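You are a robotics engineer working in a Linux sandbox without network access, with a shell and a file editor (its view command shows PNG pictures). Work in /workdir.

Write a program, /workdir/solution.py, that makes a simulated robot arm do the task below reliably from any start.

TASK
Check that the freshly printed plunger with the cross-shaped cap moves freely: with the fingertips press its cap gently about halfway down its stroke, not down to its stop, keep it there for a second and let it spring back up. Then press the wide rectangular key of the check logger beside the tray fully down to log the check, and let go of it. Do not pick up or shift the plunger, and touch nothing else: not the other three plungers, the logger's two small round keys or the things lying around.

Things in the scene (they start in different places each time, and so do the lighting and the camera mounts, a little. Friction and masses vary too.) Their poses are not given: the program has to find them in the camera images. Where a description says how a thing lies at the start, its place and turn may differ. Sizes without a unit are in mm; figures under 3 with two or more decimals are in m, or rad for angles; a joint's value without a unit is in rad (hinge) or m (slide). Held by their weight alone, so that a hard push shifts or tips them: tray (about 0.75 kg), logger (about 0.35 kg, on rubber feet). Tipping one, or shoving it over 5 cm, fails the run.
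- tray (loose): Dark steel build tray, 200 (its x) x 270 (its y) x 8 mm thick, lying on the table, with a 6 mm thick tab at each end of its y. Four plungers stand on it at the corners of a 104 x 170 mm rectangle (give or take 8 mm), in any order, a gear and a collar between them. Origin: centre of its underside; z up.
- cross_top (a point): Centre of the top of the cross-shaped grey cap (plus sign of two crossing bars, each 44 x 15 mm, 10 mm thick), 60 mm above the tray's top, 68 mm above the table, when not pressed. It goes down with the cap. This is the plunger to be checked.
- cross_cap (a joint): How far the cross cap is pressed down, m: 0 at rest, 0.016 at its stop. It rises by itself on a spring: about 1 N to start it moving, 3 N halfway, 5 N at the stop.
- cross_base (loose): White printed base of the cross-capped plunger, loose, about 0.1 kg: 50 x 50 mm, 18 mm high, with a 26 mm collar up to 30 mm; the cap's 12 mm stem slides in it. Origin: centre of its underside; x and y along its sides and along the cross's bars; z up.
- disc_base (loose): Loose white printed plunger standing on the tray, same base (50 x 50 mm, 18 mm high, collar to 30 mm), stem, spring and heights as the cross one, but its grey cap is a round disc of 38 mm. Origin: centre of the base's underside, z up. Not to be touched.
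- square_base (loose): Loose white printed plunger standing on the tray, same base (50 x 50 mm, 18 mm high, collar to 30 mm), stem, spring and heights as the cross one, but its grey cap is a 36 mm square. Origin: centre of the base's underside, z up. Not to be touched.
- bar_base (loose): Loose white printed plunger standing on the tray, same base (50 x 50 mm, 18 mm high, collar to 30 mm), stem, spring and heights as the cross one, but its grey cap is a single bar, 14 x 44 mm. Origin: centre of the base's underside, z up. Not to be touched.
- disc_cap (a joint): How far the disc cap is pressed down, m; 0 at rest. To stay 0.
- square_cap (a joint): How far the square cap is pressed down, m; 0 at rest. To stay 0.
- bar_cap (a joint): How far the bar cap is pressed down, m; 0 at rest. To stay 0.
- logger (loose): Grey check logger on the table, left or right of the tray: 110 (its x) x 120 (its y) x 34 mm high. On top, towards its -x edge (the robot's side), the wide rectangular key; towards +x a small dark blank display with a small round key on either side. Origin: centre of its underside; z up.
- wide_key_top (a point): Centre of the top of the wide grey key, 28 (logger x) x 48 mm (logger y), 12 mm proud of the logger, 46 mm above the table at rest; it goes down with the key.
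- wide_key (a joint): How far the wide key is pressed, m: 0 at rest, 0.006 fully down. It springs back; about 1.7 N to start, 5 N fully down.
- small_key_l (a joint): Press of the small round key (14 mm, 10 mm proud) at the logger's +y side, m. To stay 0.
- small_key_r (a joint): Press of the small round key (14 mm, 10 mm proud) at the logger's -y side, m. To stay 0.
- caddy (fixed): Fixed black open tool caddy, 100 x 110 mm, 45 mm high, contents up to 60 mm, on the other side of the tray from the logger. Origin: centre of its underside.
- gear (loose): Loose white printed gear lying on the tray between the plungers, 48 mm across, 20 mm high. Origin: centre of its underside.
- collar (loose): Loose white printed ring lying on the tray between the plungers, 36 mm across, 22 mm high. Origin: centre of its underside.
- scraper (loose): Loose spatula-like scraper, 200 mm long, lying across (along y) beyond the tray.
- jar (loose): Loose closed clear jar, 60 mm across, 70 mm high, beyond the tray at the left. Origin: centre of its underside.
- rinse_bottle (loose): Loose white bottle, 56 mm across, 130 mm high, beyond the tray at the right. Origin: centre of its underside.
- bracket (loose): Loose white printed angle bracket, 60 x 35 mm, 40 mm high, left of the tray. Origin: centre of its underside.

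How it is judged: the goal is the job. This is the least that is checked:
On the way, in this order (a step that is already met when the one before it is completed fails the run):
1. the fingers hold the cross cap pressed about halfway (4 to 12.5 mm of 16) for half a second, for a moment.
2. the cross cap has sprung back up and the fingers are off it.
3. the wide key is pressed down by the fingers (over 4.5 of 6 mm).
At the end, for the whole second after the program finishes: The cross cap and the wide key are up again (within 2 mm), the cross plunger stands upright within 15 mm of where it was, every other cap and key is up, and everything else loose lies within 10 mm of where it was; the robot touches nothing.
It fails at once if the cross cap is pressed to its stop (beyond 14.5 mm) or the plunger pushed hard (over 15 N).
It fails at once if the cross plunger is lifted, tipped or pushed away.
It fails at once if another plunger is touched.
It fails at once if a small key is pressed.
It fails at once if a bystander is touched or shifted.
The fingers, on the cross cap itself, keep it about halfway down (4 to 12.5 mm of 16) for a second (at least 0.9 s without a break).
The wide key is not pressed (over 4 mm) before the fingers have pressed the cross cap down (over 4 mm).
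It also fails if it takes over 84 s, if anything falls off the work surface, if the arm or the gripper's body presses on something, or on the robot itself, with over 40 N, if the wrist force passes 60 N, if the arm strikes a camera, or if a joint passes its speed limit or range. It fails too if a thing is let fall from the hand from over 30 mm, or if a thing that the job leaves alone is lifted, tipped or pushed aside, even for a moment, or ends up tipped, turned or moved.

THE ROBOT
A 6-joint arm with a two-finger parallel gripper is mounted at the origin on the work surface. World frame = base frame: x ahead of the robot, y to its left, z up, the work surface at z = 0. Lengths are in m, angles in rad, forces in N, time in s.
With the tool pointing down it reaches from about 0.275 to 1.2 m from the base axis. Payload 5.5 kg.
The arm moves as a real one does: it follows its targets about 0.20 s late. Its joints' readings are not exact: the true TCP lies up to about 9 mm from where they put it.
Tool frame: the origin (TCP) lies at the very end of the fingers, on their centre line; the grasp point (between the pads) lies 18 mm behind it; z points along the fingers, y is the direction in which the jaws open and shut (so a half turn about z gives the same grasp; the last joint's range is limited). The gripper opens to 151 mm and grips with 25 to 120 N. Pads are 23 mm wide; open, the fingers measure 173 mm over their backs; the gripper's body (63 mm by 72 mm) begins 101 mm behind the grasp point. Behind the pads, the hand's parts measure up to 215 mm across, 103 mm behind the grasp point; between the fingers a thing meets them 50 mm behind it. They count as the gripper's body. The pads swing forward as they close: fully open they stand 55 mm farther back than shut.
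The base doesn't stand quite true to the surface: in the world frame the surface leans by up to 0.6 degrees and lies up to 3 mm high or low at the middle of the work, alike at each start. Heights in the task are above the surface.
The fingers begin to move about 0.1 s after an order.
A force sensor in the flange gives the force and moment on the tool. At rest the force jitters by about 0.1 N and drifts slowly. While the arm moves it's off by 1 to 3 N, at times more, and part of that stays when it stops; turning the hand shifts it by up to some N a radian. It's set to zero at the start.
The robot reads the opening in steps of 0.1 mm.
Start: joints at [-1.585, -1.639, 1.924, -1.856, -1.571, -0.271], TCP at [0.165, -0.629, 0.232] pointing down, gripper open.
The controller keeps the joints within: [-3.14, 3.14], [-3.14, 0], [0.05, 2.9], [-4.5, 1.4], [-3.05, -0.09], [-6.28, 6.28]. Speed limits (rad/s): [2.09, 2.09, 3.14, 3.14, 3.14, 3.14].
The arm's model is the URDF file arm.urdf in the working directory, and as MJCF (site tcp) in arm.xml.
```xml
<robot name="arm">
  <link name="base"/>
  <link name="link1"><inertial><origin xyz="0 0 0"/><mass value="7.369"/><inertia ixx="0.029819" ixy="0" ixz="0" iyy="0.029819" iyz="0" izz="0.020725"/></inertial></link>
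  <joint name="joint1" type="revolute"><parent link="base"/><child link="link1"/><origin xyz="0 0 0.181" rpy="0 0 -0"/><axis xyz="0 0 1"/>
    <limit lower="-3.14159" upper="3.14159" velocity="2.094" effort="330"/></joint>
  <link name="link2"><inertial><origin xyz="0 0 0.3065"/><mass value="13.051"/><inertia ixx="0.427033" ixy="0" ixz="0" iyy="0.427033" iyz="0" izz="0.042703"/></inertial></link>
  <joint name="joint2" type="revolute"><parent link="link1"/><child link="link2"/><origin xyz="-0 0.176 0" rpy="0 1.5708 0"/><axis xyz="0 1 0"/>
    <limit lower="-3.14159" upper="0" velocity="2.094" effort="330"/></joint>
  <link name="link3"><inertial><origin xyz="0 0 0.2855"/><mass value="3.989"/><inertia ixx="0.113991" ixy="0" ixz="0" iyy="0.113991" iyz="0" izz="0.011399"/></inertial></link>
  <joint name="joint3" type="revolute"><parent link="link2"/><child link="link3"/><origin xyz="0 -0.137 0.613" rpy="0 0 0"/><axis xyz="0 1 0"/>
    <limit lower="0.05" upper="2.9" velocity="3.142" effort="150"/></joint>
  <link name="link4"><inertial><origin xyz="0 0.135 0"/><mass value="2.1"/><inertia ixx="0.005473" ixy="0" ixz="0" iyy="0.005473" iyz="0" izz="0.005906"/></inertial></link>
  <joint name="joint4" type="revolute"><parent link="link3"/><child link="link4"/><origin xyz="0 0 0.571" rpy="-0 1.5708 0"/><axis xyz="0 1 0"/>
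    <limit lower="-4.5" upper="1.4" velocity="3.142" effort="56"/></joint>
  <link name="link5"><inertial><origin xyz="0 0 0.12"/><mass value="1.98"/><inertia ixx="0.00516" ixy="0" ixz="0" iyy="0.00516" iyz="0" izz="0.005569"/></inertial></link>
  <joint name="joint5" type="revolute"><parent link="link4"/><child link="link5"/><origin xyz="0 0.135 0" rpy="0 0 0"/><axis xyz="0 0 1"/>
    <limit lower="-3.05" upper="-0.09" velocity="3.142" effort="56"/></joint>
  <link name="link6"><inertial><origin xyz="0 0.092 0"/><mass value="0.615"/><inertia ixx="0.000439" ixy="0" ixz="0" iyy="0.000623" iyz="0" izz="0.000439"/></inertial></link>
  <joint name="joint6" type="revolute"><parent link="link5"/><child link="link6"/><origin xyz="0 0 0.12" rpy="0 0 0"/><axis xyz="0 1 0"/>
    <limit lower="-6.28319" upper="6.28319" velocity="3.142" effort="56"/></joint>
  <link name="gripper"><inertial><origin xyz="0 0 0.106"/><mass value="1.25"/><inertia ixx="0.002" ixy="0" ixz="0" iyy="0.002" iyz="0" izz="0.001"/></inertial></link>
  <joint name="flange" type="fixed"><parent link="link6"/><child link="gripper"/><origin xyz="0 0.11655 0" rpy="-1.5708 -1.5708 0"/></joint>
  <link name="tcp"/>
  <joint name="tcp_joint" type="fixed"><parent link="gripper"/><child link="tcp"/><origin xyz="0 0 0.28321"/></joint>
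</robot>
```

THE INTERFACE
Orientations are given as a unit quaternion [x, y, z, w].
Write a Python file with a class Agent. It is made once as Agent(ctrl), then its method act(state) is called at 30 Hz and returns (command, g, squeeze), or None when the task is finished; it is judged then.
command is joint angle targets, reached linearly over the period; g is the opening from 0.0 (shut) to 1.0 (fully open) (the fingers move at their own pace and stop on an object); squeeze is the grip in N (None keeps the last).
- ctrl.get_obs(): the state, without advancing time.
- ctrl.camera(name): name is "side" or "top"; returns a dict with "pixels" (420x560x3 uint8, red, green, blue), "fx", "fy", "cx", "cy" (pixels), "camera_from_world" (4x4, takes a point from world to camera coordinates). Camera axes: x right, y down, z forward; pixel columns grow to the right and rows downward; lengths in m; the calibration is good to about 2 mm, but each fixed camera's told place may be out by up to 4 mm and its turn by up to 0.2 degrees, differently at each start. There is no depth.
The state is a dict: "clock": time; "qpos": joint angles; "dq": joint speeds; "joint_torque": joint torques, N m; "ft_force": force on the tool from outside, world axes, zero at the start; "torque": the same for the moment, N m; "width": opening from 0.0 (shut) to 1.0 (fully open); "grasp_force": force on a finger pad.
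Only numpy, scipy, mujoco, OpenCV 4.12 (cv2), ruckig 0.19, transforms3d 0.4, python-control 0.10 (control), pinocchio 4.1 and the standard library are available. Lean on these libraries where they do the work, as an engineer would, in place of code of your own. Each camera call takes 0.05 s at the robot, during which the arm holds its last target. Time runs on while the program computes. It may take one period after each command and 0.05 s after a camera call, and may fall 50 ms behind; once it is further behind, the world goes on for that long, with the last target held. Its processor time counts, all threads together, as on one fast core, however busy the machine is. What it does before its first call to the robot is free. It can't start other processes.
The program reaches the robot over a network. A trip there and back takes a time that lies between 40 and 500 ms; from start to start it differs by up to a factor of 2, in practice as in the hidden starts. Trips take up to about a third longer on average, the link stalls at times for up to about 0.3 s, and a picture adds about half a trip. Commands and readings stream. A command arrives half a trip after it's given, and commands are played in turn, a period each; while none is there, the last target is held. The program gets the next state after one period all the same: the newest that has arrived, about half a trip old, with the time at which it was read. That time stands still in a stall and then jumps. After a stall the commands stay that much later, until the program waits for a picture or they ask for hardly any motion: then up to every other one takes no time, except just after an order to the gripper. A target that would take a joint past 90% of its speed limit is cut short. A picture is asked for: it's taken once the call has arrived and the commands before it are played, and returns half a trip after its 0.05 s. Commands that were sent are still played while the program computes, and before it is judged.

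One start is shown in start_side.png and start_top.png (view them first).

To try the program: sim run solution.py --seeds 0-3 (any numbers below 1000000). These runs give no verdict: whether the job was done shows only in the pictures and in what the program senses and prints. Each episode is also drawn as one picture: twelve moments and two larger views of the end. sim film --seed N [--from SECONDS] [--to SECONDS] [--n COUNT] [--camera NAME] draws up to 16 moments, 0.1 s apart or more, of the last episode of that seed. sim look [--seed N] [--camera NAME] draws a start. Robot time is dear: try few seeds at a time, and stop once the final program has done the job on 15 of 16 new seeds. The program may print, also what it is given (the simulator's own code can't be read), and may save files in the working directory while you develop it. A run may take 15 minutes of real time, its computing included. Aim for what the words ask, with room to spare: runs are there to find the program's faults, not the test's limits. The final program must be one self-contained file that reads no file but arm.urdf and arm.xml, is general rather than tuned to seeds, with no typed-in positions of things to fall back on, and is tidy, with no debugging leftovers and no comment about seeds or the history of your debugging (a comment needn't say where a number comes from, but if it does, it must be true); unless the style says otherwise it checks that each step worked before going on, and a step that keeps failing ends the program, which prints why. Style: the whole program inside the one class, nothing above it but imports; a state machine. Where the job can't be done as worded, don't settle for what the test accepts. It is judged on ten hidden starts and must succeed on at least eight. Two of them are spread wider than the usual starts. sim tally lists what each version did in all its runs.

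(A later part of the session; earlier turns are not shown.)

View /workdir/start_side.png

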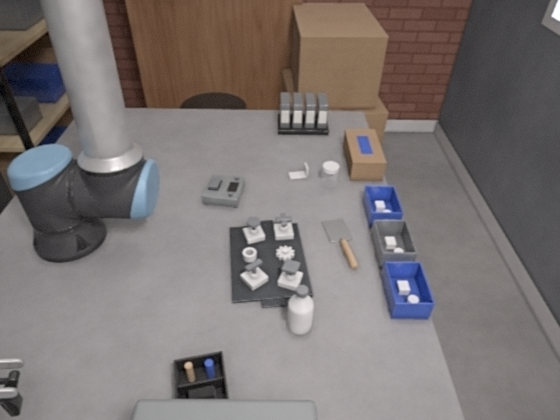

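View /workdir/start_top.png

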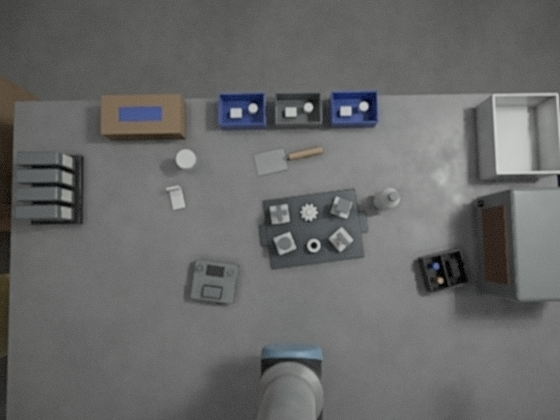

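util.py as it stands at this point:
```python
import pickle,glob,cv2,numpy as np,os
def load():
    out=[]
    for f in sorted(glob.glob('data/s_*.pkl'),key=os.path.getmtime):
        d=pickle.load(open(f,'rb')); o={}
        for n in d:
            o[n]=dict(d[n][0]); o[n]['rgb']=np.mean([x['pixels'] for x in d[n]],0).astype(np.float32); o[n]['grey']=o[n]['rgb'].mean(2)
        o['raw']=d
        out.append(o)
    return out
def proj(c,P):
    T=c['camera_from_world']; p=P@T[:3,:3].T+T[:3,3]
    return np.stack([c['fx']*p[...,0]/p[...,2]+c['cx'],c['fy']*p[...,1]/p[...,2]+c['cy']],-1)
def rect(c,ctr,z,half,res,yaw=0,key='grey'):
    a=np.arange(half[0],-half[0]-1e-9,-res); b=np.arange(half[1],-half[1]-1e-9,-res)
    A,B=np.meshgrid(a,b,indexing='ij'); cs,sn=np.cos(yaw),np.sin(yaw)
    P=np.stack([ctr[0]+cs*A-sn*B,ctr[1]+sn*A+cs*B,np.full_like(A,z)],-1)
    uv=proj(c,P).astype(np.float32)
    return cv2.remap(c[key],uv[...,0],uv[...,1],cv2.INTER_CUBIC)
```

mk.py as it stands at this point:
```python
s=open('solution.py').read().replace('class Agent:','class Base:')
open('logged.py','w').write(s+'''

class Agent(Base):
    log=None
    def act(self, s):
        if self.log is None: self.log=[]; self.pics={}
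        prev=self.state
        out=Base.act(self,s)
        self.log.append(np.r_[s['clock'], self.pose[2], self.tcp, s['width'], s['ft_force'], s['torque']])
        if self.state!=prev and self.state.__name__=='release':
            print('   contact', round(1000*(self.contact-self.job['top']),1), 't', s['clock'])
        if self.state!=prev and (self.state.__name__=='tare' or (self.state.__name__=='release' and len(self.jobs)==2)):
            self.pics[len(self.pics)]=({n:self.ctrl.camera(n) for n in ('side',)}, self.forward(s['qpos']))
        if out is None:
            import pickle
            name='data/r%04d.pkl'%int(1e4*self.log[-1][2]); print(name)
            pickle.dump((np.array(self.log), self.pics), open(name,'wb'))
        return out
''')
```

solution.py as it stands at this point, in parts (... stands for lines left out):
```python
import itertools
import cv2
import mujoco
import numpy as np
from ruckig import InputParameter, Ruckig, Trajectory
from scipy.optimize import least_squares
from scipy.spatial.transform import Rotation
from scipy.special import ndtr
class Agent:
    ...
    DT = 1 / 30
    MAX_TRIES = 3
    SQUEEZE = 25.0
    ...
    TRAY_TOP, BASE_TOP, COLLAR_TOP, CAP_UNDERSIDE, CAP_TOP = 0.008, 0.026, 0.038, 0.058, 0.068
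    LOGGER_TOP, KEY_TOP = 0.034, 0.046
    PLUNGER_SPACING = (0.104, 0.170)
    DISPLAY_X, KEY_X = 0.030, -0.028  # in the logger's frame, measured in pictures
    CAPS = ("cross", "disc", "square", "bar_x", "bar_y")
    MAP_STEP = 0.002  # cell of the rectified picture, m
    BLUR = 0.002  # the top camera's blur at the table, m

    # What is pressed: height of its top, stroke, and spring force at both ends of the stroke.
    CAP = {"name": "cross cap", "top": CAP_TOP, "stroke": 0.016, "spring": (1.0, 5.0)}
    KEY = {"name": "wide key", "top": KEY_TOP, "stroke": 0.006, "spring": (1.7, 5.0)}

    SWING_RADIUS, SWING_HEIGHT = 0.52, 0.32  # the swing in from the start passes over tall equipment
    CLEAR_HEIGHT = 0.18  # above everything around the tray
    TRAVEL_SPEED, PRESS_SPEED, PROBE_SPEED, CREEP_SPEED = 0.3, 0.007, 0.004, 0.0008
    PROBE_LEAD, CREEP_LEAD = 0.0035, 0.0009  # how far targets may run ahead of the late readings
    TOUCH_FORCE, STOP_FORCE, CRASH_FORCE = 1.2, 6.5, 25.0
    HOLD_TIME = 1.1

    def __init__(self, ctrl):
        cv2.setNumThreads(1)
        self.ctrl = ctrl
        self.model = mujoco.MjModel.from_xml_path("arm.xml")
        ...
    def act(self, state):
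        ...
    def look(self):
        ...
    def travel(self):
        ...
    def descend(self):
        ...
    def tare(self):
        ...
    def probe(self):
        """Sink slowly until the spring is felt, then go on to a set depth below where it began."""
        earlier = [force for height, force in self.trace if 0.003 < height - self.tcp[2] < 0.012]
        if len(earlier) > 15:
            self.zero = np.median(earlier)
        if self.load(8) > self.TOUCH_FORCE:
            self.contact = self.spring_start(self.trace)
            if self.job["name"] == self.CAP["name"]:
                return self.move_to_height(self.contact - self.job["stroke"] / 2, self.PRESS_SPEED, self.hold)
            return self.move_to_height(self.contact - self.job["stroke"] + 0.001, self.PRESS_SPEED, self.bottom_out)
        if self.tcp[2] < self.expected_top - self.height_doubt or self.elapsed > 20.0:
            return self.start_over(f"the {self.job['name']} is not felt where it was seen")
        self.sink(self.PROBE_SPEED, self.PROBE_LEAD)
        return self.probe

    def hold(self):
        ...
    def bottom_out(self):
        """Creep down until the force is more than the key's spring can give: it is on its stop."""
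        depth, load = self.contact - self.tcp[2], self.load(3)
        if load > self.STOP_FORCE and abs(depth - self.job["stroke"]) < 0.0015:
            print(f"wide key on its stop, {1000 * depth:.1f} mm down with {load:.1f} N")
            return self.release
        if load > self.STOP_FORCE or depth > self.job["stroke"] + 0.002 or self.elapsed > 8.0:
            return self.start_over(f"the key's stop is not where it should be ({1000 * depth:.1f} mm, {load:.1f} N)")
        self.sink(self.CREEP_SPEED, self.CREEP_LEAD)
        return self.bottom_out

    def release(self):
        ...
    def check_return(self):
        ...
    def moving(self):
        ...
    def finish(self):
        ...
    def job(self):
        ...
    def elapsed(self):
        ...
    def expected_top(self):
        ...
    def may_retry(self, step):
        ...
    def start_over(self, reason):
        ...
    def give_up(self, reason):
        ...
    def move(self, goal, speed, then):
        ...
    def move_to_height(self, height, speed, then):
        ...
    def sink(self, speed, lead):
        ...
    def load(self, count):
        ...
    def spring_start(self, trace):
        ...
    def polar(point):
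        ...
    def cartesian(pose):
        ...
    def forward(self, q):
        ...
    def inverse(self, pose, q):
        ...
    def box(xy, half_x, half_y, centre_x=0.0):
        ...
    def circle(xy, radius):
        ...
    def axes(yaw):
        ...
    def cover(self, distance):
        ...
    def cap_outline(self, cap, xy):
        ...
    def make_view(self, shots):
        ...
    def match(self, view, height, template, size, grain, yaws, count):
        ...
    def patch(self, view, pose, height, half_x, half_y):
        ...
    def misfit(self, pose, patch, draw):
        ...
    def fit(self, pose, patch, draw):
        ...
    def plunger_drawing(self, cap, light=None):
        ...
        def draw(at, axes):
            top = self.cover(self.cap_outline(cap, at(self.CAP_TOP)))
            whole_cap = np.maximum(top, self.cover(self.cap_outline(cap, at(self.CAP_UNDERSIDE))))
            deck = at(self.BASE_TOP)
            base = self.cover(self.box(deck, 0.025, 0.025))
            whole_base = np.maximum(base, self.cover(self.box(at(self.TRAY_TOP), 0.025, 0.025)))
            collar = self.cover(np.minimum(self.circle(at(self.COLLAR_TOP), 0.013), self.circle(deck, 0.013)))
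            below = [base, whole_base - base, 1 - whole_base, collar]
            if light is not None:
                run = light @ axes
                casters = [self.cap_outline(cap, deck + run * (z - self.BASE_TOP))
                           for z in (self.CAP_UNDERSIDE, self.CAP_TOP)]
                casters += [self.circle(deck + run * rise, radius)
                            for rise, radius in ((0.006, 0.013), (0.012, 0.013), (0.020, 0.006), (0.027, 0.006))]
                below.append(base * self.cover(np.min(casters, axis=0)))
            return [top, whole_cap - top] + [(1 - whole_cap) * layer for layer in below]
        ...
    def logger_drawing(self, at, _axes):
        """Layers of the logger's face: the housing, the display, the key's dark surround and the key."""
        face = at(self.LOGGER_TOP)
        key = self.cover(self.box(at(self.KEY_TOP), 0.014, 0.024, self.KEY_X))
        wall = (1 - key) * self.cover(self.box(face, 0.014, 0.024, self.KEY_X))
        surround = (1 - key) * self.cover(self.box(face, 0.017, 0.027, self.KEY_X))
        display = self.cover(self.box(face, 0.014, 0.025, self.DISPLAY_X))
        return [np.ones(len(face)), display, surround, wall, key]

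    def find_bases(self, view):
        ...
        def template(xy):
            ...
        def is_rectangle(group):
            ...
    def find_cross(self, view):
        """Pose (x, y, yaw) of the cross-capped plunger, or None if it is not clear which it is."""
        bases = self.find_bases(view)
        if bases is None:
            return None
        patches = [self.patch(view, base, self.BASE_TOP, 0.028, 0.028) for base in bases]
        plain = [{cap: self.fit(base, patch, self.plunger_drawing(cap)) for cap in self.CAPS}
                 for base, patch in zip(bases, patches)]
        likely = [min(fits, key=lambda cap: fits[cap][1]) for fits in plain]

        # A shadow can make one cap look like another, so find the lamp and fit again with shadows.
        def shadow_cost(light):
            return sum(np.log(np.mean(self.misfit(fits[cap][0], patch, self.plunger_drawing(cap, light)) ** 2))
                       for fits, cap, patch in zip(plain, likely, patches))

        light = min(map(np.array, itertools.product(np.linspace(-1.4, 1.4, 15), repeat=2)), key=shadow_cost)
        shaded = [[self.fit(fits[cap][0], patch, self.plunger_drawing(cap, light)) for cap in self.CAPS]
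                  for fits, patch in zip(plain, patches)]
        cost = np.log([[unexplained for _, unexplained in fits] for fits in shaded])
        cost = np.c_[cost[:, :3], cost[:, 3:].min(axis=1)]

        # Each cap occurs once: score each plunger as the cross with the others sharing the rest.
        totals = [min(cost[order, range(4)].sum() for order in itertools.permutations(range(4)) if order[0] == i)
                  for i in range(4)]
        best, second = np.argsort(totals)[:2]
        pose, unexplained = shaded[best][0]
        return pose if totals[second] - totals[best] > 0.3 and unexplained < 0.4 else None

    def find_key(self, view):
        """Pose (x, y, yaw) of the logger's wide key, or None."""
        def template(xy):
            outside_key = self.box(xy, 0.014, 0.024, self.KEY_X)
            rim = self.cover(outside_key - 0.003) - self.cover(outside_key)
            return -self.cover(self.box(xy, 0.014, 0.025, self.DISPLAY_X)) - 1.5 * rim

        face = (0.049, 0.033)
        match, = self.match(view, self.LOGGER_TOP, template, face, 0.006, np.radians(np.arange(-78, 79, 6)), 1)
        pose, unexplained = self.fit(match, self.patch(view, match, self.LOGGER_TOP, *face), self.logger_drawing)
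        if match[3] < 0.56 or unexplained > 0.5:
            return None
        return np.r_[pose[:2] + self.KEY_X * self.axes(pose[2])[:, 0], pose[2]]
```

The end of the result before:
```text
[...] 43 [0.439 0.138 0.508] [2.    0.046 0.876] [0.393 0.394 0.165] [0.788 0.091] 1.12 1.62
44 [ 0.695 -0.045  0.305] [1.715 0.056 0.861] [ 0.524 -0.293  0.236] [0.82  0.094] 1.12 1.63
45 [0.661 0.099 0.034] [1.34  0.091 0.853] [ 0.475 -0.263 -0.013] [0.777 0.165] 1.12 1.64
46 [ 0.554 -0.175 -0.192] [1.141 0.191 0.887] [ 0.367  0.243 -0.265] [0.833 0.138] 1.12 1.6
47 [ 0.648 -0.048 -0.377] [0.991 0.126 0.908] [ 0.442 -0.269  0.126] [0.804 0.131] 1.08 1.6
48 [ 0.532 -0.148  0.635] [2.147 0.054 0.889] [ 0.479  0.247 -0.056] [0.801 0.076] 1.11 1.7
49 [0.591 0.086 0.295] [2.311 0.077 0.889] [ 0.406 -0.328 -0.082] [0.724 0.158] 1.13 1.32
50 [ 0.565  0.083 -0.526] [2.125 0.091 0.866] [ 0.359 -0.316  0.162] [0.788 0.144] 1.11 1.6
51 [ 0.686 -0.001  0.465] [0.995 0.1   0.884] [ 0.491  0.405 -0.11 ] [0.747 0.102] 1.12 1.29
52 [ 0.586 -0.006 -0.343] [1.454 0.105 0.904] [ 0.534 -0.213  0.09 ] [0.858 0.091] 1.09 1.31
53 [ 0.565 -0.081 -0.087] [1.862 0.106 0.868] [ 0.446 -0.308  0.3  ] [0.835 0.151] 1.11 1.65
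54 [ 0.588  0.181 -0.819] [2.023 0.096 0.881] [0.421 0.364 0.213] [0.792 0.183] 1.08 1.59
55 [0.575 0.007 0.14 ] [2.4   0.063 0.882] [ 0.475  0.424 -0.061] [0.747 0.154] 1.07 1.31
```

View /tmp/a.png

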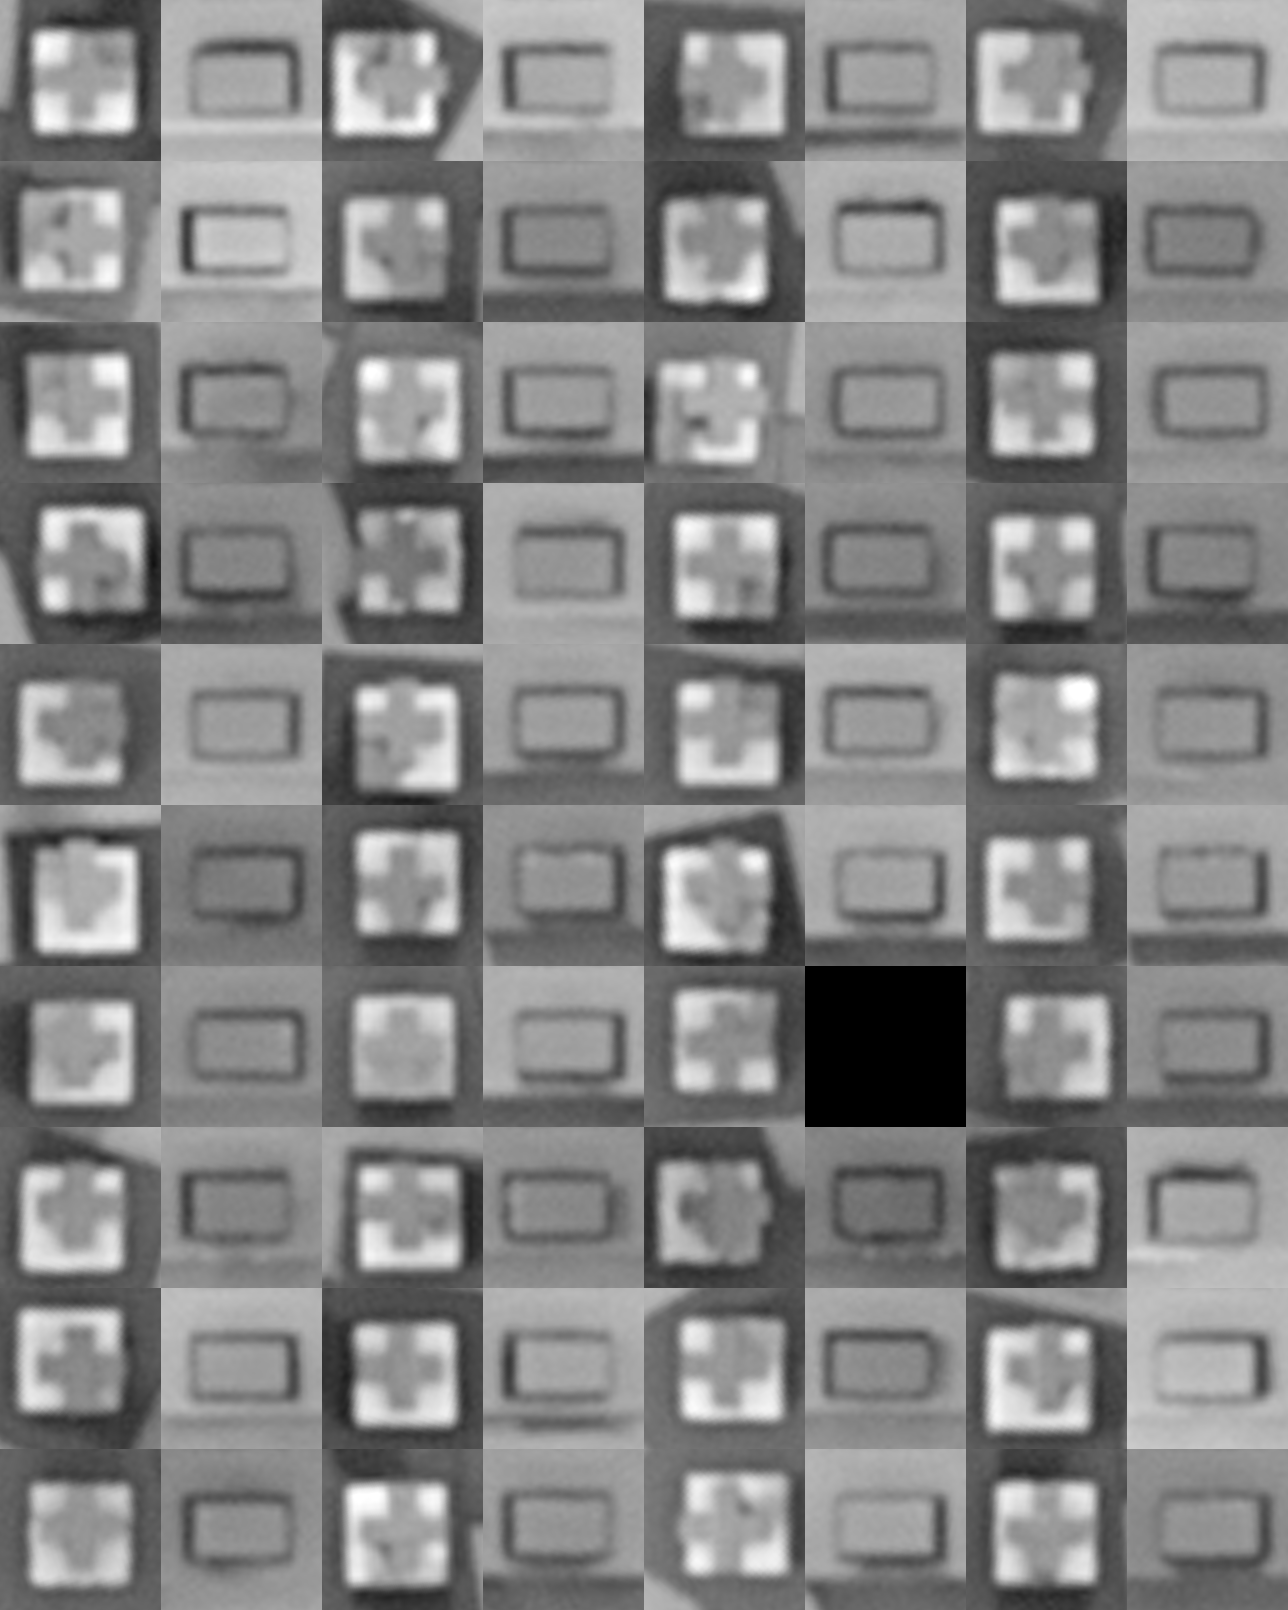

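```bash
cd /workdir; python -c "
from util import *
D=load()
a=cv2.resize(D[42]['top']['rgb'][140:380,80:500],None,fx=3,fy=3,interpolation=cv2.INTER_CUBIC)
b=cv2.resize(D[22]['top']['rgb'][160:300,180:390],None,fx=6,fy=6,interpolation=cv2.INTER_CUBIC)
cv2.imwrite('/tmp/a.png',(1.2*np.vstack([a,b])).clip(0,255).astype(np.uint8)[...,::-1])"
```

View /tmp/a.png

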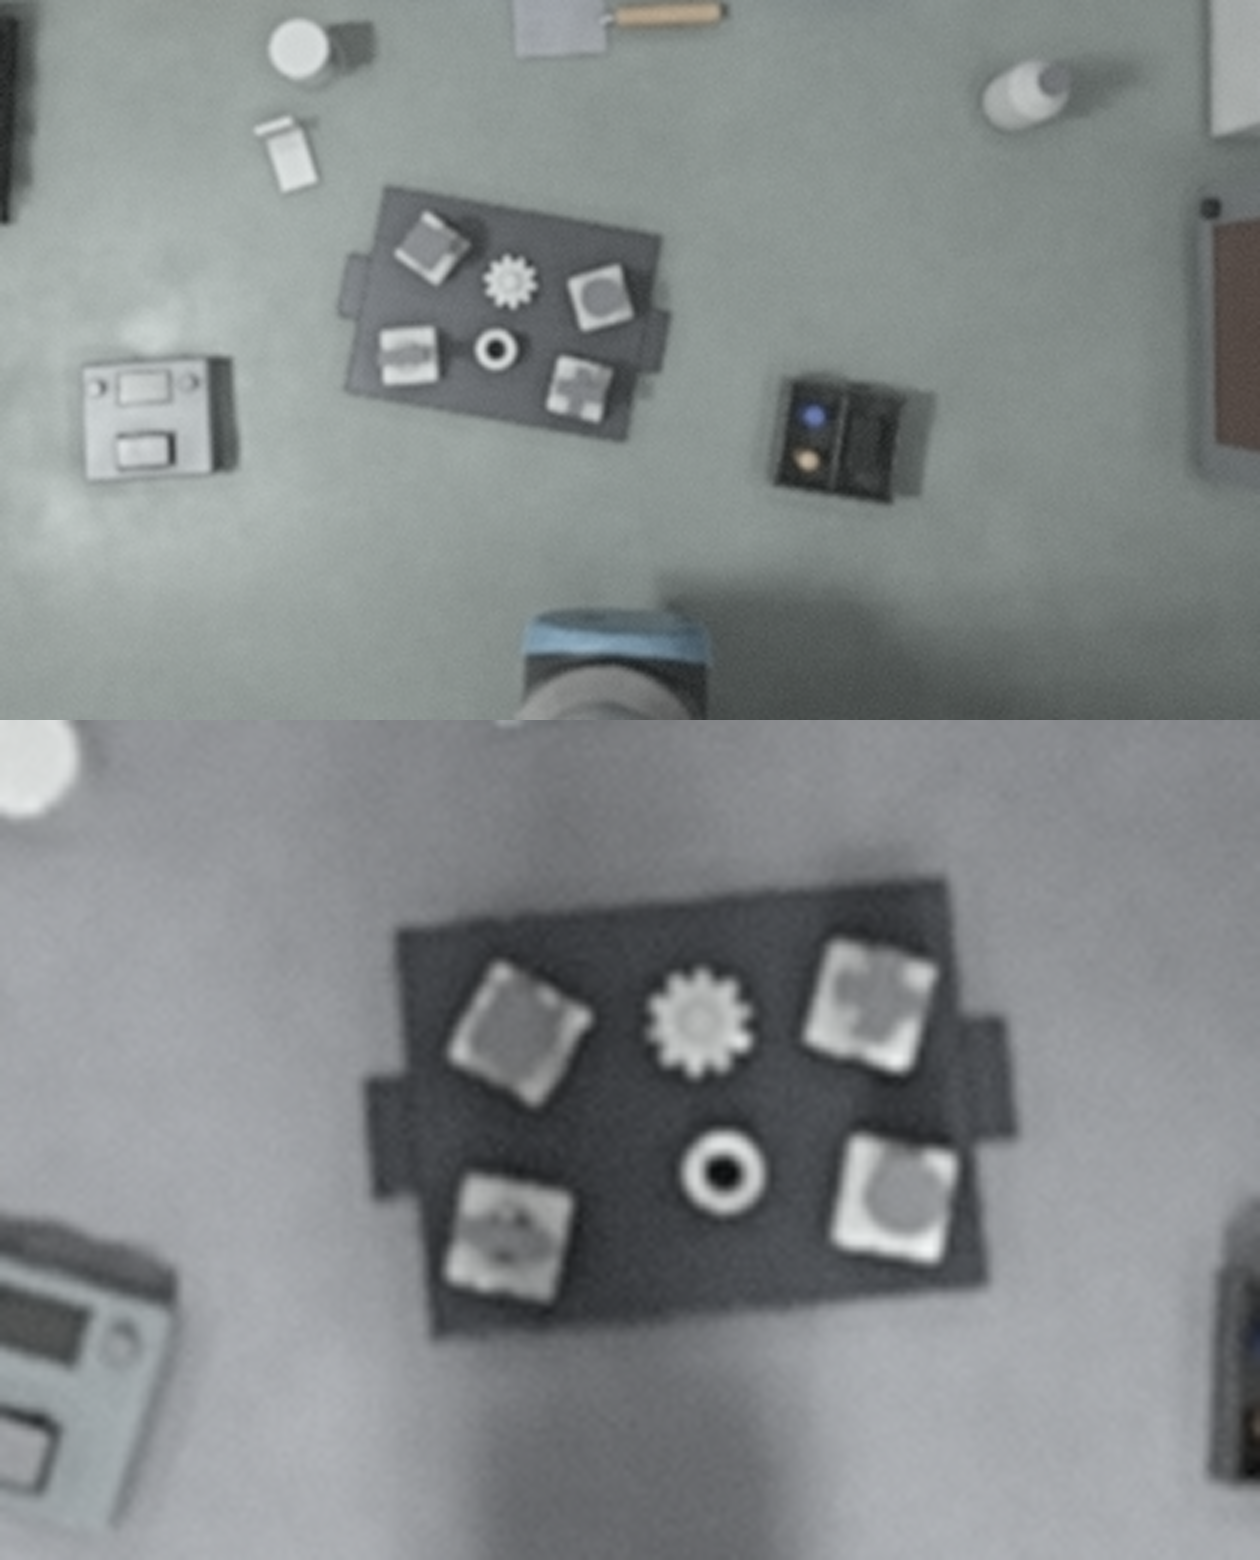

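```bash
cd /workdir; python - <<'E'
s=open('vis_dbg.py').read()
a=s.index('    def find_key(self')
s=s[:a]+'''    def find_key(self, view):
        """Pose (x, y, yaw) of the logger's wide key, or None."""
        def template(xy, darkness):
            key, display = self.box(xy, 0.014, 0.024, self.KEY_X), self.box(xy, 0.014, 0.025, self.DISPLAY_X)
            key_rim = self.cover(key - 0.003) - self.cover(key)
            display_rim = self.cover(display) - self.cover(display + 0.002)
            return -1.5 * key_rim - display_rim - darkness * self.cover(display + 0.002)

        face, yaws = (0.049, 0.033), np.radians(np.arange(-78, 79, 6))
        for darkness in (1.0, 0.0, -0.5):  # glare can make the display as bright as the housing, or brighter
            match, = self.match(view, self.LOGGER_TOP, lambda xy: template(xy, darkness), face, 0.006, yaws, 1)
            self.dbg2 = (darkness, match[3])
            if match[3] > 0.62:
                pose, _ = self.fit(match, self.patch(view, match, self.LOGGER_TOP, *face), self.logger_drawing)
                return np.r_[pose[:2] + self.KEY_X * self.axes(pose[2])[:, 0], pose[2]]
        return None
'''
s=s.replace('''        display = self.cover(self.box(face, 0.014, 0.025, self.DISPLAY_X))
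        return [np.ones(len(face)), display, surround''','''        display = self.box(face, 0.014, 0.025, self.DISPLAY_X)
        return [np.ones(len(face)), self.cover(display), self.cover(display + 0.002), surround''')
open('vis_dbg.py','w').write(s)
s2=s.replace("below = [base, whole_base - base, 1 - whole_base, collar]","below = [base, *(base * deck.T / 0.025), whole_base - base, 1 - whole_base, collar]")
open('vis_g.py','w').write(s2)
s3=s.replace("below = [base, whole_base - base, 1 - whole_base, collar]","below = [base, whole_base - base, 1 - whole_base, collar, self.cover(self.circle(at(self.COLLAR_TOP), 0.006))]")
open('vis_s.py','w').write(s3)
s4=s2.replace("1 - whole_base, collar]","1 - whole_base, collar, self.cover(self.circle(at(self.COLLAR_TOP), 0.006))]")
open('vis_gs.py','w').write(s4)
E
cat > cmp.py <<'E'
from util import *
import sys,importlib
np.set_printoptions(precision=2,suppress=True,linewidth=200)
m=importlib.import_module(sys.argv[1]); a=m.Agent.__new__(m.Agent); cv2.setNumThreads(1); R=[]
for d in load():
    c=a.find_cross(a.make_view(d['raw']['top'])); R.append([*(c[:2] if c is not None else (0,0)),*a.dbg[:2]])
R=np.array(R); print(sys.argv[1],np.sort(R[:,2])[:8],R[:,2].mean(),R[:,3].max(),R[:,:2].sum(0))
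E
export OMP_NUM_THREADS=1; for m in vis_dbg vis_g vis_s vis_gs; do python cmp.py $m & done; wait
cat > cmpk.py <<'E'
from util import *
import vis_dbg as m
np.set_printoptions(precision=2,suppress=True,linewidth=200)
a=m.Agent.__new__(m.Agent); R=[]; om=a.match; 
D=load()
for k,d in enumerate(D):
    rec=[]
    def mm(v,h,t,s,g,y,n):
        r=om(v,h,t,s,g,y,3); rec.append(r); r=r[:1].copy(); r[0,3]=0; return r
    a.match=mm; a.find_key(a.make_view(d['raw']['top']))
    true=max((r[0] for r in rec),key=lambda r:r[3])
    R.append([max([x[3] for x in r if np.hypot(*(x-true)[:2])<.01]+[0]) for r in rec]+[max(x[3] for x in r if np.hypot(*(x-true)[:2])>=.01) for r in rec])
R=np.array(R); print(R[42],R[12],np.sort(R[:,:3].max(1))[:5],R[:,3:].max(0))
E
python cmpk.py
```

```text
vis_dbg [0.49 0.91 0.99 1.   1.02 1.03 1.05 1.12] 1.8089097092107853 0.20423187540715745 [32.84  0.05]
vis_g [0.95 1.11 1.15 1.29 1.33 1.33 1.39 1.46] 2.0454940651917752 0.1321064272848453 [32.84  0.05]
vis_s [0.49 0.94 1.   1.   1.02 1.03 1.04 1.12] 1.8149980725273605 0.2042232344021836 [32.84  0.05]
vis_gs [1.03 1.11 1.14 1.32 1.33 1.35 1.39 1.46] 2.0553793690973747 0.126902079720955 [32.84  0.05]
[0.54 0.69 0.67 0.48 0.51 0.48] [0.82 0.7  0.54 0.43 0.48 0.45] [0.69 0.71 0.72 0.75 0.75] [0.53 0.59 0.55]
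```

```bash
cd /workdir; python - <<'E'
s=''.join(l for l in open('vis_g.py') if 'self.dbg' not in l)
def r(a,b):
    global s
    assert a in s,a
    s=s.replace(a,b)
r("            below = [base, *(base * deck.T / 0.025), whole_base","            shading = base * deck.T / 0.025  # the arm's soft shadow may cross the base\n            below = [base, *shading, whole_base")
r("0.3, 0.007, 0.004, 0.0008","0.3, 0.007, 0.004, 0.0006")
r("0.0035, 0.0009","0.0035, 0.0008")
r("1.2, 6.5, 25.0","1.4, 6.5, 35.0")
r("if self.load(8) > self.TOUCH_FORCE:","if earlier and self.load(8) > self.TOUCH_FORCE:")
r("totals[best] > 0.3","totals[best] > 0.4")
r("self.elapsed > 8.0","self.elapsed > 10.0")
open('solution.py','w').write(s)
m=open('mk.py').read()
m=m.replace("            import pickle\n","""            import pickle
            v=self.make_view([self.ctrl.camera('top') for _ in range(2)]); c,k=self.find_cross(v),self.find_key(v)
            print('   moved mm', [None if a is None else (1000*(a-b)[:2]).round(1) for a,b in zip((c,k),self.was)])
""").replace("        self.log.append(","        if len(self.jobs)==2: self.was=[j['place'] for j in self.jobs]\n        self.log.append(")
open('mk.py','w').write(m)
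E
python mk.py; sim run logged.py --seeds 106; sim run logged.py --seeds 126; sim run logged.py --seeds 13
```

```text
seed 106: ran (49.69 s, 4.37 s of it while the program computed)
  peaks (forces smoothed over 0.04 s; joint_speed as a share of its limit): {'wrist_N': 12.39, 'joint_speed': 0.3}
  printed:
    cross cap at [ 0.648 -0.002], wide key at [ 0.478 -0.323]
    cross cap held 7.9 mm down with 2.7 N
       contact -8.6 t 22.5417
    cross cap came back up to within 0.3 mm
    wide key on its stop, 6.1 mm down with 6.8 N
       contact -8.2 t 40.2583
    wide key came back up to within 0.0 mm
    done: plunger checked and check logged
       moved mm [array([ 0.1, -0.1]), array([0.1, 0.2])]
    data/r4781.pkl
seed 106 drawn, picture: /workdir/pics/film_61_106.png
1 run
seed 126: ran (48.0 s, 4.03 s of it while the program computed)
  peaks (forces smoothed over 0.04 s; joint_speed as a share of its limit): {'wrist_N': 13.62, 'joint_speed': 0.3}
  printed:
    cross cap at [0.532 0.026], wide key at [0.464 0.394]
    cross cap held 7.9 mm down with 2.5 N
       contact -6.7 t 21.9917
    cross cap came back up to within 1.1 mm
    wide key on its stop, 6.1 mm down with 6.6 N
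       contact -4.4 t 39.0833
    wide key came back up to within 0.1 mm
    done: plunger checked and check logged
       moved mm [array([ 0.2, -0.1]), array([-0. , -0.1])]
    data/r4640.pkl
seed 126 drawn, picture: /workdir/pics/film_62_126.png
1 run
seed 13: ran (47.0 s, 4.24 s of it while the program computed)
  peaks (forces smoothed over 0.04 s; joint_speed as a share of its limit): {'wrist_N': 13.13, 'joint_speed': 0.3}
  printed:
    cross cap at [0.6   0.112], wide key at [0.459 0.302]
    cross cap held 7.8 mm down with 2.7 N
       contact -7.4 t 21.8
    cross cap came back up to within 1.4 mm
    wide key on its stop, 6.3 mm down with 6.9 N
       contact -4.3 t 38.0417
    wide key came back up to within 0.1 mm
    done: plunger checked and check logged
       moved mm [array([0.2, 0. ]), array([-0.,  0.])]
    data/r4588.pkl
seed 13 drawn, picture: /workdir/pics/film_63_13.png
1 run
```

```bash
cd /workdir; sed -n '235,500p' solution.py; awk 'length>120' solution.py; sim run solution.py --seeds 107; sim run solution.py --seeds 127
```

```text
        return self.move([*self.pose[:2], height, self.pose[3]], speed, then)

    def sink(self, speed, lead):
        """Lower the target by one period's worth, unless it is already `lead` below the last reading."""
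        if self.pose[2] > self.tcp[2] - lead:
            self.pose[2] -= speed * self.DT

    def load(self, count):
        """Mean upward force on the fingers over the last readings."""
        return np.mean(self.trace[-count:], axis=0)[1] - self.zero

    def spring_start(self, trace):
        """The height at which the preloaded spring's step and ramp best fit (height, force) readings."""
        heights, forces = np.array([reading for reading in trace if reading[0] < self.tcp[2] + 0.018]).T
        starts = np.arange(heights.min() + 0.0001, heights.max(), 0.0001)
        depths = starts[:, None] - heights
        curves = np.interp(depths, [0, self.job["stroke"]], self.job["spring"], left=0.0)
        curves -= curves.mean(axis=1, keepdims=True)
        return starts[np.argmax(curves @ forces / np.linalg.norm(curves, axis=1))]

    # ---------------------------------------------------------------- kinematics

    @staticmethod
    def polar(point):
        return np.hypot(point[0], point[1]), np.arctan2(point[1], point[0])

    @staticmethod
    def cartesian(pose):
        return np.array([pose[0] * np.cos(pose[1]), pose[0] * np.sin(pose[1]), pose[2]])

    def forward(self, q):
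        """TCP position and rotation matrix at joint angles q."""
        self.data.qpos[:] = q
        mujoco.mj_kinematics(self.model, self.data)
        return self.data.site_xpos[self.site].copy(), self.data.site_xmat[self.site].reshape(3, 3).copy()

    def inverse(self, pose, q):
        """Joint angles near q that put the hand at this pose."""
        goal = self.cartesian(pose)
        turn = Rotation.from_euler("xz", [np.pi, pose[3]]).as_matrix()
        jac = np.zeros((6, 6))
        for _ in range(10):
            position, rotation = self.forward(q)
            error = np.r_[goal - position, Rotation.from_matrix(turn @ rotation.T).as_rotvec()]
            if np.abs(error).max() < 1e-6:
                break
            mujoco.mj_comPos(self.model, self.data)
            mujoco.mj_jacSite(self.model, self.data, jac[:3], jac[3:], self.site)
            q = q + np.linalg.solve(jac, error)
        return q

    # ---------------------------------------------------------------- vision

    @staticmethod
    def box(xy, half_x, half_y, centre_x=0.0):
        """Signed distance to a rectangle, negative inside."""
        return np.maximum(np.abs(xy[..., 0] - centre_x) - half_x, np.abs(xy[..., 1]) - half_y)

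    @staticmethod
    def circle(xy, radius):
        return np.hypot(xy[..., 0], xy[..., 1]) - radius

    @staticmethod
    def axes(yaw):
        return np.array([[np.cos(yaw), -np.sin(yaw)], [np.sin(yaw), np.cos(yaw)]])

    def cover(self, distance):
        """Share of a blurred pixel covered by a shape at this signed distance."""
        return ndtr(-distance / self.BLUR)

    def cap_outline(self, cap, xy):
        if cap == "cross":
            return np.minimum(self.box(xy, 0.022, 0.0075), self.box(xy, 0.0075, 0.022))
        if cap == "disc":
            return self.circle(xy, 0.019)
        halves = {"square": (0.018, 0.018), "bar_x": (0.022, 0.007), "bar_y": (0.007, 0.022)}
        return self.box(xy, *halves[cap])

    def make_view(self, shots):
        """Average the shots; each pixel's ray meets height z at foot + z * slope."""
        view = dict(shots[-1])
        view["grey"] = np.mean([shot["pixels"] for shot in shots], axis=(0, 3)).astype(np.float32)
        v, u = np.indices(view["grey"].shape)
        world = np.linalg.inv(view["camera_from_world"])
        rays = np.dstack([(u - view["cx"]) / view["fx"], (v - view["cy"]) / view["fy"], np.ones(u.shape)])
        rays = rays @ world[:3, :3].T
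        view["slope"] = rays[..., :2] / rays[..., 2:]
        view["foot"] = world[:2, 3] - world[2, 3] * view["slope"]
        return view

    def match(self, view, height, template, size, grain, yaws, count):
        """The best separate matches (x, y, yaw, score) of a template lying flat at this height.

        Normalised correlation over a window of half-sides `size`, of detail finer than `grain`.
        """
        seen = view["foot"] + height * view["slope"]
        xs, ys = (np.arange(seen[..., i].min(), seen[..., i].max(), self.MAP_STEP) for i in (0, 1))
        points = np.dstack(np.meshgrid(xs, ys, [height], indexing="ij"))
        local = points @ view["camera_from_world"][:3, :3].T + view["camera_from_world"][:3, 3]
        uv = local[..., :2] / local[..., 2:] * [view["fx"], view["fy"]] + [view["cx"], view["cy"]]
        plane = cv2.remap(np.log(view["grey"] + 10), uv.astype(np.float32), None, cv2.INTER_LINEAR)
        plane -= cv2.GaussianBlur(plane, None, grain / self.MAP_STEP)

        half = round(np.hypot(*size) / self.MAP_STEP)
        offsets = np.moveaxis(np.mgrid[-half:half + 1, -half:half + 1], 0, -1) * self.MAP_STEP
        scores = []
        for yaw in yaws:
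            xy = offsets @ self.axes(yaw)
            window = (self.box(xy, *size) < 0).astype(np.float32)
            window /= window.sum()
            pattern = template(xy)
            pattern -= cv2.GaussianBlur(pattern, None, grain / self.MAP_STEP)
            pattern -= np.sum(window * pattern)
            pattern /= np.sqrt(np.sum(window * pattern ** 2))
            variance = cv2.filter2D(plane ** 2, -1, window) - cv2.filter2D(plane, -1, window) ** 2
            response = cv2.filter2D(plane, -1, (window * pattern).astype(np.float32))
            scores.append(response / np.sqrt(np.maximum(variance, 0.02 ** 2)))
        scores = np.array(scores)
        best, found = scores.max(axis=0), []
        for _ in range(count):
            i, j = np.unravel_index(best.argmax(), best.shape)
            found.append((xs[i], ys[j], yaws[scores[:, i, j].argmax()], best[i, j]))
            cv2.circle(best, (int(j), int(i)), round(0.045 / self.MAP_STEP), -1, -1)
        return np.array(found)

    def patch(self, view, pose, height, half_x, half_y):
        """Rays and linear brightness of the pixels that see a rectangle at this pose and height."""
        local = (view["foot"] + height * view["slope"] - pose[:2]) @ self.axes(pose[2])
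        inside = self.box(local, half_x, half_y) < 0
        return view["foot"][inside], view["slope"][inside], (view["grey"][inside] / 255.0) ** 2.2

    def misfit(self, pose, patch, draw):
        """What is left of a patch after the layers drawn at this pose are given their best brightness."""
        foot, slope, brightness = patch
        axes = self.axes(pose[2])
        foot, slope = (foot - pose[:2]) @ axes, slope @ axes
        layers = np.array(draw(lambda z: foot + z * slope, axes))
        levels = np.linalg.solve(layers @ layers.T + 1e-4 * np.eye(len(layers)), layers @ brightness)
        return (levels @ layers - brightness) / np.std(brightness)

    def fit(self, pose, patch, draw):
        """The refined pose and the share of the patch's variance that stays unexplained."""
        result = least_squares(self.misfit, pose[:3], args=(patch, draw), x_scale=[1, 1, 50], max_nfev=8)
        return result.x, np.mean(result.fun ** 2)

    def plunger_drawing(self, cap, light=None):
        """Layers of a plunger; light is the run per unit of rise of a ray towards the lamp."""
        def draw(at, axes):
            top = self.cover(self.cap_outline(cap, at(self.CAP_TOP)))
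            whole_cap = np.maximum(top, self.cover(self.cap_outline(cap, at(self.CAP_UNDERSIDE))))
            deck = at(self.BASE_TOP)
            base = self.cover(self.box(deck, 0.025, 0.025))
            whole_base = np.maximum(base, self.cover(self.box(at(self.TRAY_TOP), 0.025, 0.025)))
            collar = self.cover(np.minimum(self.circle(at(self.COLLAR_TOP), 0.013), self.circle(deck, 0.013)))
            shading = base * deck.T / 0.025  # the arm's soft shadow may cross the base
            below = [base, *shading, whole_base - base, 1 - whole_base, collar]
            if light is not None:
                run = light @ axes
                casters = [self.cap_outline(cap, deck + run * (z - self.BASE_TOP))
                           for z in (self.CAP_UNDERSIDE, self.CAP_TOP)]
                casters += [self.circle(deck + run * rise, radius)
                            for rise, radius in ((0.006, 0.013), (0.012, 0.013), (0.020, 0.006), (0.027, 0.006))]
                below.append(base * self.cover(np.min(casters, axis=0)))
            return [top, whole_cap - top] + [(1 - whole_cap) * layer for layer in below]
        return draw

    def logger_drawing(self, at, _axes):
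        """Layers of the logger's face: the housing, the display, the key's dark surround and the key."""
        face = at(self.LOGGER_TOP)
        key = self.cover(self.box(at(self.KEY_TOP), 0.014, 0.024, self.KEY_X))
        wall = (1 - key) * self.cover(self.box(face, 0.014, 0.024, self.KEY_X))
        surround = (1 - key) * self.cover(self.box(face, 0.017, 0.027, self.KEY_X))
        display = self.box(face, 0.014, 0.025, self.DISPLAY_X)
        return [np.ones(len(face)), self.cover(display), self.cover(display + 0.002), surround, wall, key]

    def find_bases(self, view):
        """Four white squares at the corners of the plungers' rectangle, or None."""
        def template(xy):
            return self.cover(self.box(xy, 0.025, 0.025)) - 0.3 * self.cover(self.box(xy, 0.016, 0.016))

        def is_rectangle(group):
            spans = sorted(np.hypot(*(a - b)[:2]) for a, b in itertools.combinations(group, 2))
            return np.allclose(spans, np.repeat([*self.PLUNGER_SPACING, np.hypot(*self.PLUNGER_SPACING)], 2),
                               atol=0.04)

        yaws = np.radians(np.arange(-45, 45, 10))
        found = self.match(view, self.BASE_TOP, template, (0.035, 0.035), 0.03, yaws, 12)
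        groups = filter(is_rectangle, itertools.combinations(found, 4))
        return max(groups, key=lambda group: sum(base[3] for base in group), default=None)

    def find_cross(self, view):
        """Pose (x, y, yaw) of the cross-capped plunger, or None if it is not clear which it is."""
        bases = self.find_bases(view)
        if bases is None:
            return None
        patches = [self.patch(view, base, self.BASE_TOP, 0.028, 0.028) for base in bases]
        plain = [{cap: self.fit(base, patch, self.plunger_drawing(cap)) for cap in self.CAPS}
                 for base, patch in zip(bases, patches)]
        likely = [min(fits, key=lambda cap: fits[cap][1]) for fits in plain]

        # A shadow can make one cap look like another, so find the lamp and fit again with shadows.
        def shadow_cost(light):
            return sum(np.log(np.mean(self.misfit(fits[cap][0], patch, self.plunger_drawing(cap, light)) ** 2))
                       for fits, cap, patch in zip(plain, likely, patches))

        light = min(map(np.array, itertools.product(np.linspace(-1.4, 1.4, 15), repeat=2)), key=shadow_cost)
        shaded = [[self.fit(fits[cap][0], patch, self.plunger_drawing(cap, light)) for cap in self.CAPS]
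                  for fits, patch in zip(plain, patches)]
        cost = np.log([[unexplained for _, unexplained in fits] for fits in shaded])
        cost = np.c_[cost[:, :3], cost[:, 3:].min(axis=1)]

        # Each cap occurs once: score each plunger as the cross with the others sharing the rest.
        totals = [min(cost[order, range(4)].sum() for order in itertools.permutations(range(4)) if order[0] == i)
                  for i in range(4)]
        best, second = np.argsort(totals)[:2]
        pose, unexplained = shaded[best][0]
        return pose if totals[second] - totals[best] > 0.4 and unexplained < 0.4 else None

    def find_key(self, view):
        """Pose (x, y, yaw) of the logger's wide key, or None."""
        def template(xy, darkness):
            key, display = self.box(xy, 0.014, 0.024, self.KEY_X), self.box(xy, 0.014, 0.025, self.DISPLAY_X)
            key_rim = self.cover(key - 0.003) - self.cover(key)
            display_rim = self.cover(display) - self.cover(display + 0.002)
            return -1.5 * key_rim - display_rim - darkness * self.cover(display + 0.002)

        face, yaws = (0.049, 0.033), np.radians(np.arange(-78, 79, 6))
        for darkness in (1.0, 0.0, -0.5):  # glare can make the display as bright as the housing, or brighter
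            match, = self.match(view, self.LOGGER_TOP, lambda xy: template(xy, darkness), face, 0.006, yaws, 1)
            if match[3] > 0.62:
                pose, _ = self.fit(match, self.patch(view, match, self.LOGGER_TOP, *face), self.logger_drawing)
                return np.r_[pose[:2] + self.KEY_X * self.axes(pose[2])[:, 0], pose[2]]
        return None
seed 107: ran (44.3 s, 2.48 s of it while the program computed)
  peaks (forces smoothed over 0.04 s; joint_speed as a share of its limit): {'wrist_N': 14.44, 'joint_speed': 0.3}
  printed:
    cross cap at [ 0.602 -0.109], wide key at [0.387 0.297]
    cross cap held 7.8 mm down with 3.3 N
    cross cap came back up to within 0.5 mm
    wide key on its stop, 6.2 mm down with 6.7 N
    wide key came back up to within 0.1 mm
    done: plunger checked and check logged
seed 107 drawn, picture: /workdir/pics/film_64_107.png
1 run
seed 127: ran (45.53 s, 2.54 s of it while the program computed)
  peaks (forces smoothed over 0.04 s; joint_speed as a share of its limit): {'wrist_N': 14.39, 'joint_speed': 0.31}
  printed:
    cross cap at [0.439 0.138], wide key at [0.393 0.394]
    cross cap held 7.9 mm down with 2.9 N
    cross cap came back up to within 0.1 mm
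    wide key on its stop, 6.1 mm down with 6.7 N
    wide key came back up to within 0.1 mm
    done: plunger checked and check logged
seed 127 drawn, picture: /workdir/pics/film_65_127.png
1 run
```

```bash
cd /workdir; sim run solution.py --seeds 125 | grep -v drawn; sim run solution.py --seeds 2000-2003; sim run solution.py --seeds 2004-2007
```

```text
seed 125: ran (47.54 s, 3.97 s of it while the program computed)
  peaks (forces smoothed over 0.04 s; joint_speed as a share of its limit): {'wrist_N': 14.13, 'joint_speed': 0.32}
  printed:
    cross cap at [0.434 0.034], wide key at [0.369 0.435]
    cross cap held 7.9 mm down with 2.9 N
    cross cap came back up to within 0.1 mm
    wide key on its stop, 6.1 mm down with 6.7 N
    wide key came back up to within 0.2 mm
    done: plunger checked and check logged
1 run
seed 2000: ran (43.83 s, 2.63 s of it while the program computed)
  peaks (forces smoothed over 0.04 s; joint_speed as a share of its limit): {'wrist_N': 15.51, 'joint_speed': 0.29}
  printed:
    cross cap at [ 0.441 -0.054], wide key at [0.346 0.327]
    cross cap held 7.9 mm down with 2.8 N
    cross cap came back up to within 0.3 mm
    wide key on its stop, 6.2 mm down with 7.0 N
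    wide key came back up to within 0.0 mm
    done: plunger checked and check logged
seed 2001: ran (45.88 s, 2.29 s of it while the program computed)
  peaks (forces smoothed over 0.04 s; joint_speed as a share of its limit): {'wrist_N': 14.54, 'joint_speed': 0.32}
  printed:
    cross cap at [ 0.672 -0.014], wide key at [ 0.447 -0.23 ]
    cross cap held 7.9 mm down with 2.5 N
    cross cap came back up to within 0.0 mm
    wide key on its stop, 6.1 mm down with 6.6 N
    wide key came back up to within 0.1 mm
    done: plunger checked and check logged
seed 2002: ran (46.75 s, 2.34 s of it while the program computed)
  peaks (forces smoothed over 0.04 s; joint_speed as a share of its limit): {'wrist_N': 14.04, 'joint_speed': 0.31}
  printed:
    cross cap at [0.66  0.148], wide key at [ 0.451 -0.274]
    cross cap held 7.9 mm down with 3.1 N
    cross cap came back up to within 0.0 mm
    wide key on its stop, 6.2 mm down with 6.7 N
    wide key came back up to within 0.0 mm
    done: plunger checked and check logged
seed 2003: ran (48.93 s, 2.58 s of it while the program computed)
  peaks (forces smoothed over 0.04 s; joint_speed as a share of its limit): {'wrist_N': 13.45, 'joint_speed': 0.3}
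  printed:
    cross cap at [0.672 0.101], wide key at [ 0.529 -0.356]
    cross cap held 7.9 mm down with 3.0 N
    cross cap came back up to within 0.4 mm
    wide key on its stop, 7.1 mm down with 6.6 N
    wide key came back up to within 1.0 mm
    done: plunger checked and check logged
seed 2000 drawn, picture: /workdir/pics/film_70_2000.png
seed 2001 drawn, picture: /workdir/pics/film_70_2001.png
seed 2002 drawn, picture: /workdir/pics/film_70_2002.png
seed 2003 drawn, picture: /workdir/pics/film_70_2003.png
4 run
seed 2004: ran (61.28 s, 2.62 s of it while the program computed)
  peaks (forces smoothed over 0.04 s; joint_speed as a share of its limit): {'wrist_N': 13.15, 'joint_speed': 0.29}
  printed:
    cross cap at [ 0.572 -0.041], wide key at [0.482 0.398]
    cross cap held 7.8 mm down with 3.0 N
    trying again: the cross cap does not spring back (3.4 mm short)
    cross cap held 7.9 mm down with 2.8 N
    cross cap came back up to within 0.3 mm
    wide key on its stop, 6.1 mm down with 6.8 N
    wide key came back up to within 0.1 mm
    done: plunger checked and check logged
seed 2005: ran (45.33 s, 2.31 s of it while the program computed)
  peaks (forces smoothed over 0.04 s; joint_speed as a share of its limit): {'wrist_N': 14.67, 'joint_speed': 0.28}
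  printed:
    cross cap at [ 0.492 -0.076], wide key at [ 0.368 -0.28 ]
    cross cap held 7.9 mm down with 2.6 N
    cross cap came back up to within 1.3 mm
    wide key on its stop, 6.1 mm down with 6.9 N
    wide key came back up to within 0.1 mm
    done: plunger checked and check logged
seed 2006: ran (46.68 s, 2.61 s of it while the program computed)
  peaks (forces smoothed over 0.04 s; joint_speed as a share of its limit): {'wrist_N': 14.52, 'joint_speed': 0.29}
  printed:
    cross cap at [0.581 0.001], wide key at [ 0.484 -0.231]
    cross cap held 7.9 mm down with 2.8 N
    cross cap came back up to within 0.0 mm
    wide key on its stop, 6.2 mm down with 6.5 N
    wide key came back up to within 0.0 mm
    done: plunger checked and check logged
seed 2007: ran (46.38 s, 2.47 s of it while the program computed)
  peaks (forces smoothed over 0.04 s; joint_speed as a share of its limit): {'wrist_N': 12.64, 'joint_speed': 0.29}
  printed:
    cross cap at [ 0.581 -0.064], wide key at [0.473 0.327]
    cross cap held 7.8 mm down with 3.1 N
    cross cap came back up to within 0.3 mm
    wide key on its stop, 6.1 mm down with 6.6 N
    wide key came back up to within 0.2 mm
    done: plunger checked and check logged
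seed 2004 drawn, picture: /workdir/pics/film_74_2004.png
seed 2005 drawn, picture: /workdir/pics/film_74_2005.png
seed 2006 drawn, picture: /workdir/pics/film_74_2006.png
seed 2007 drawn, picture: /workdir/pics/film_74_2007.png
4 run
```

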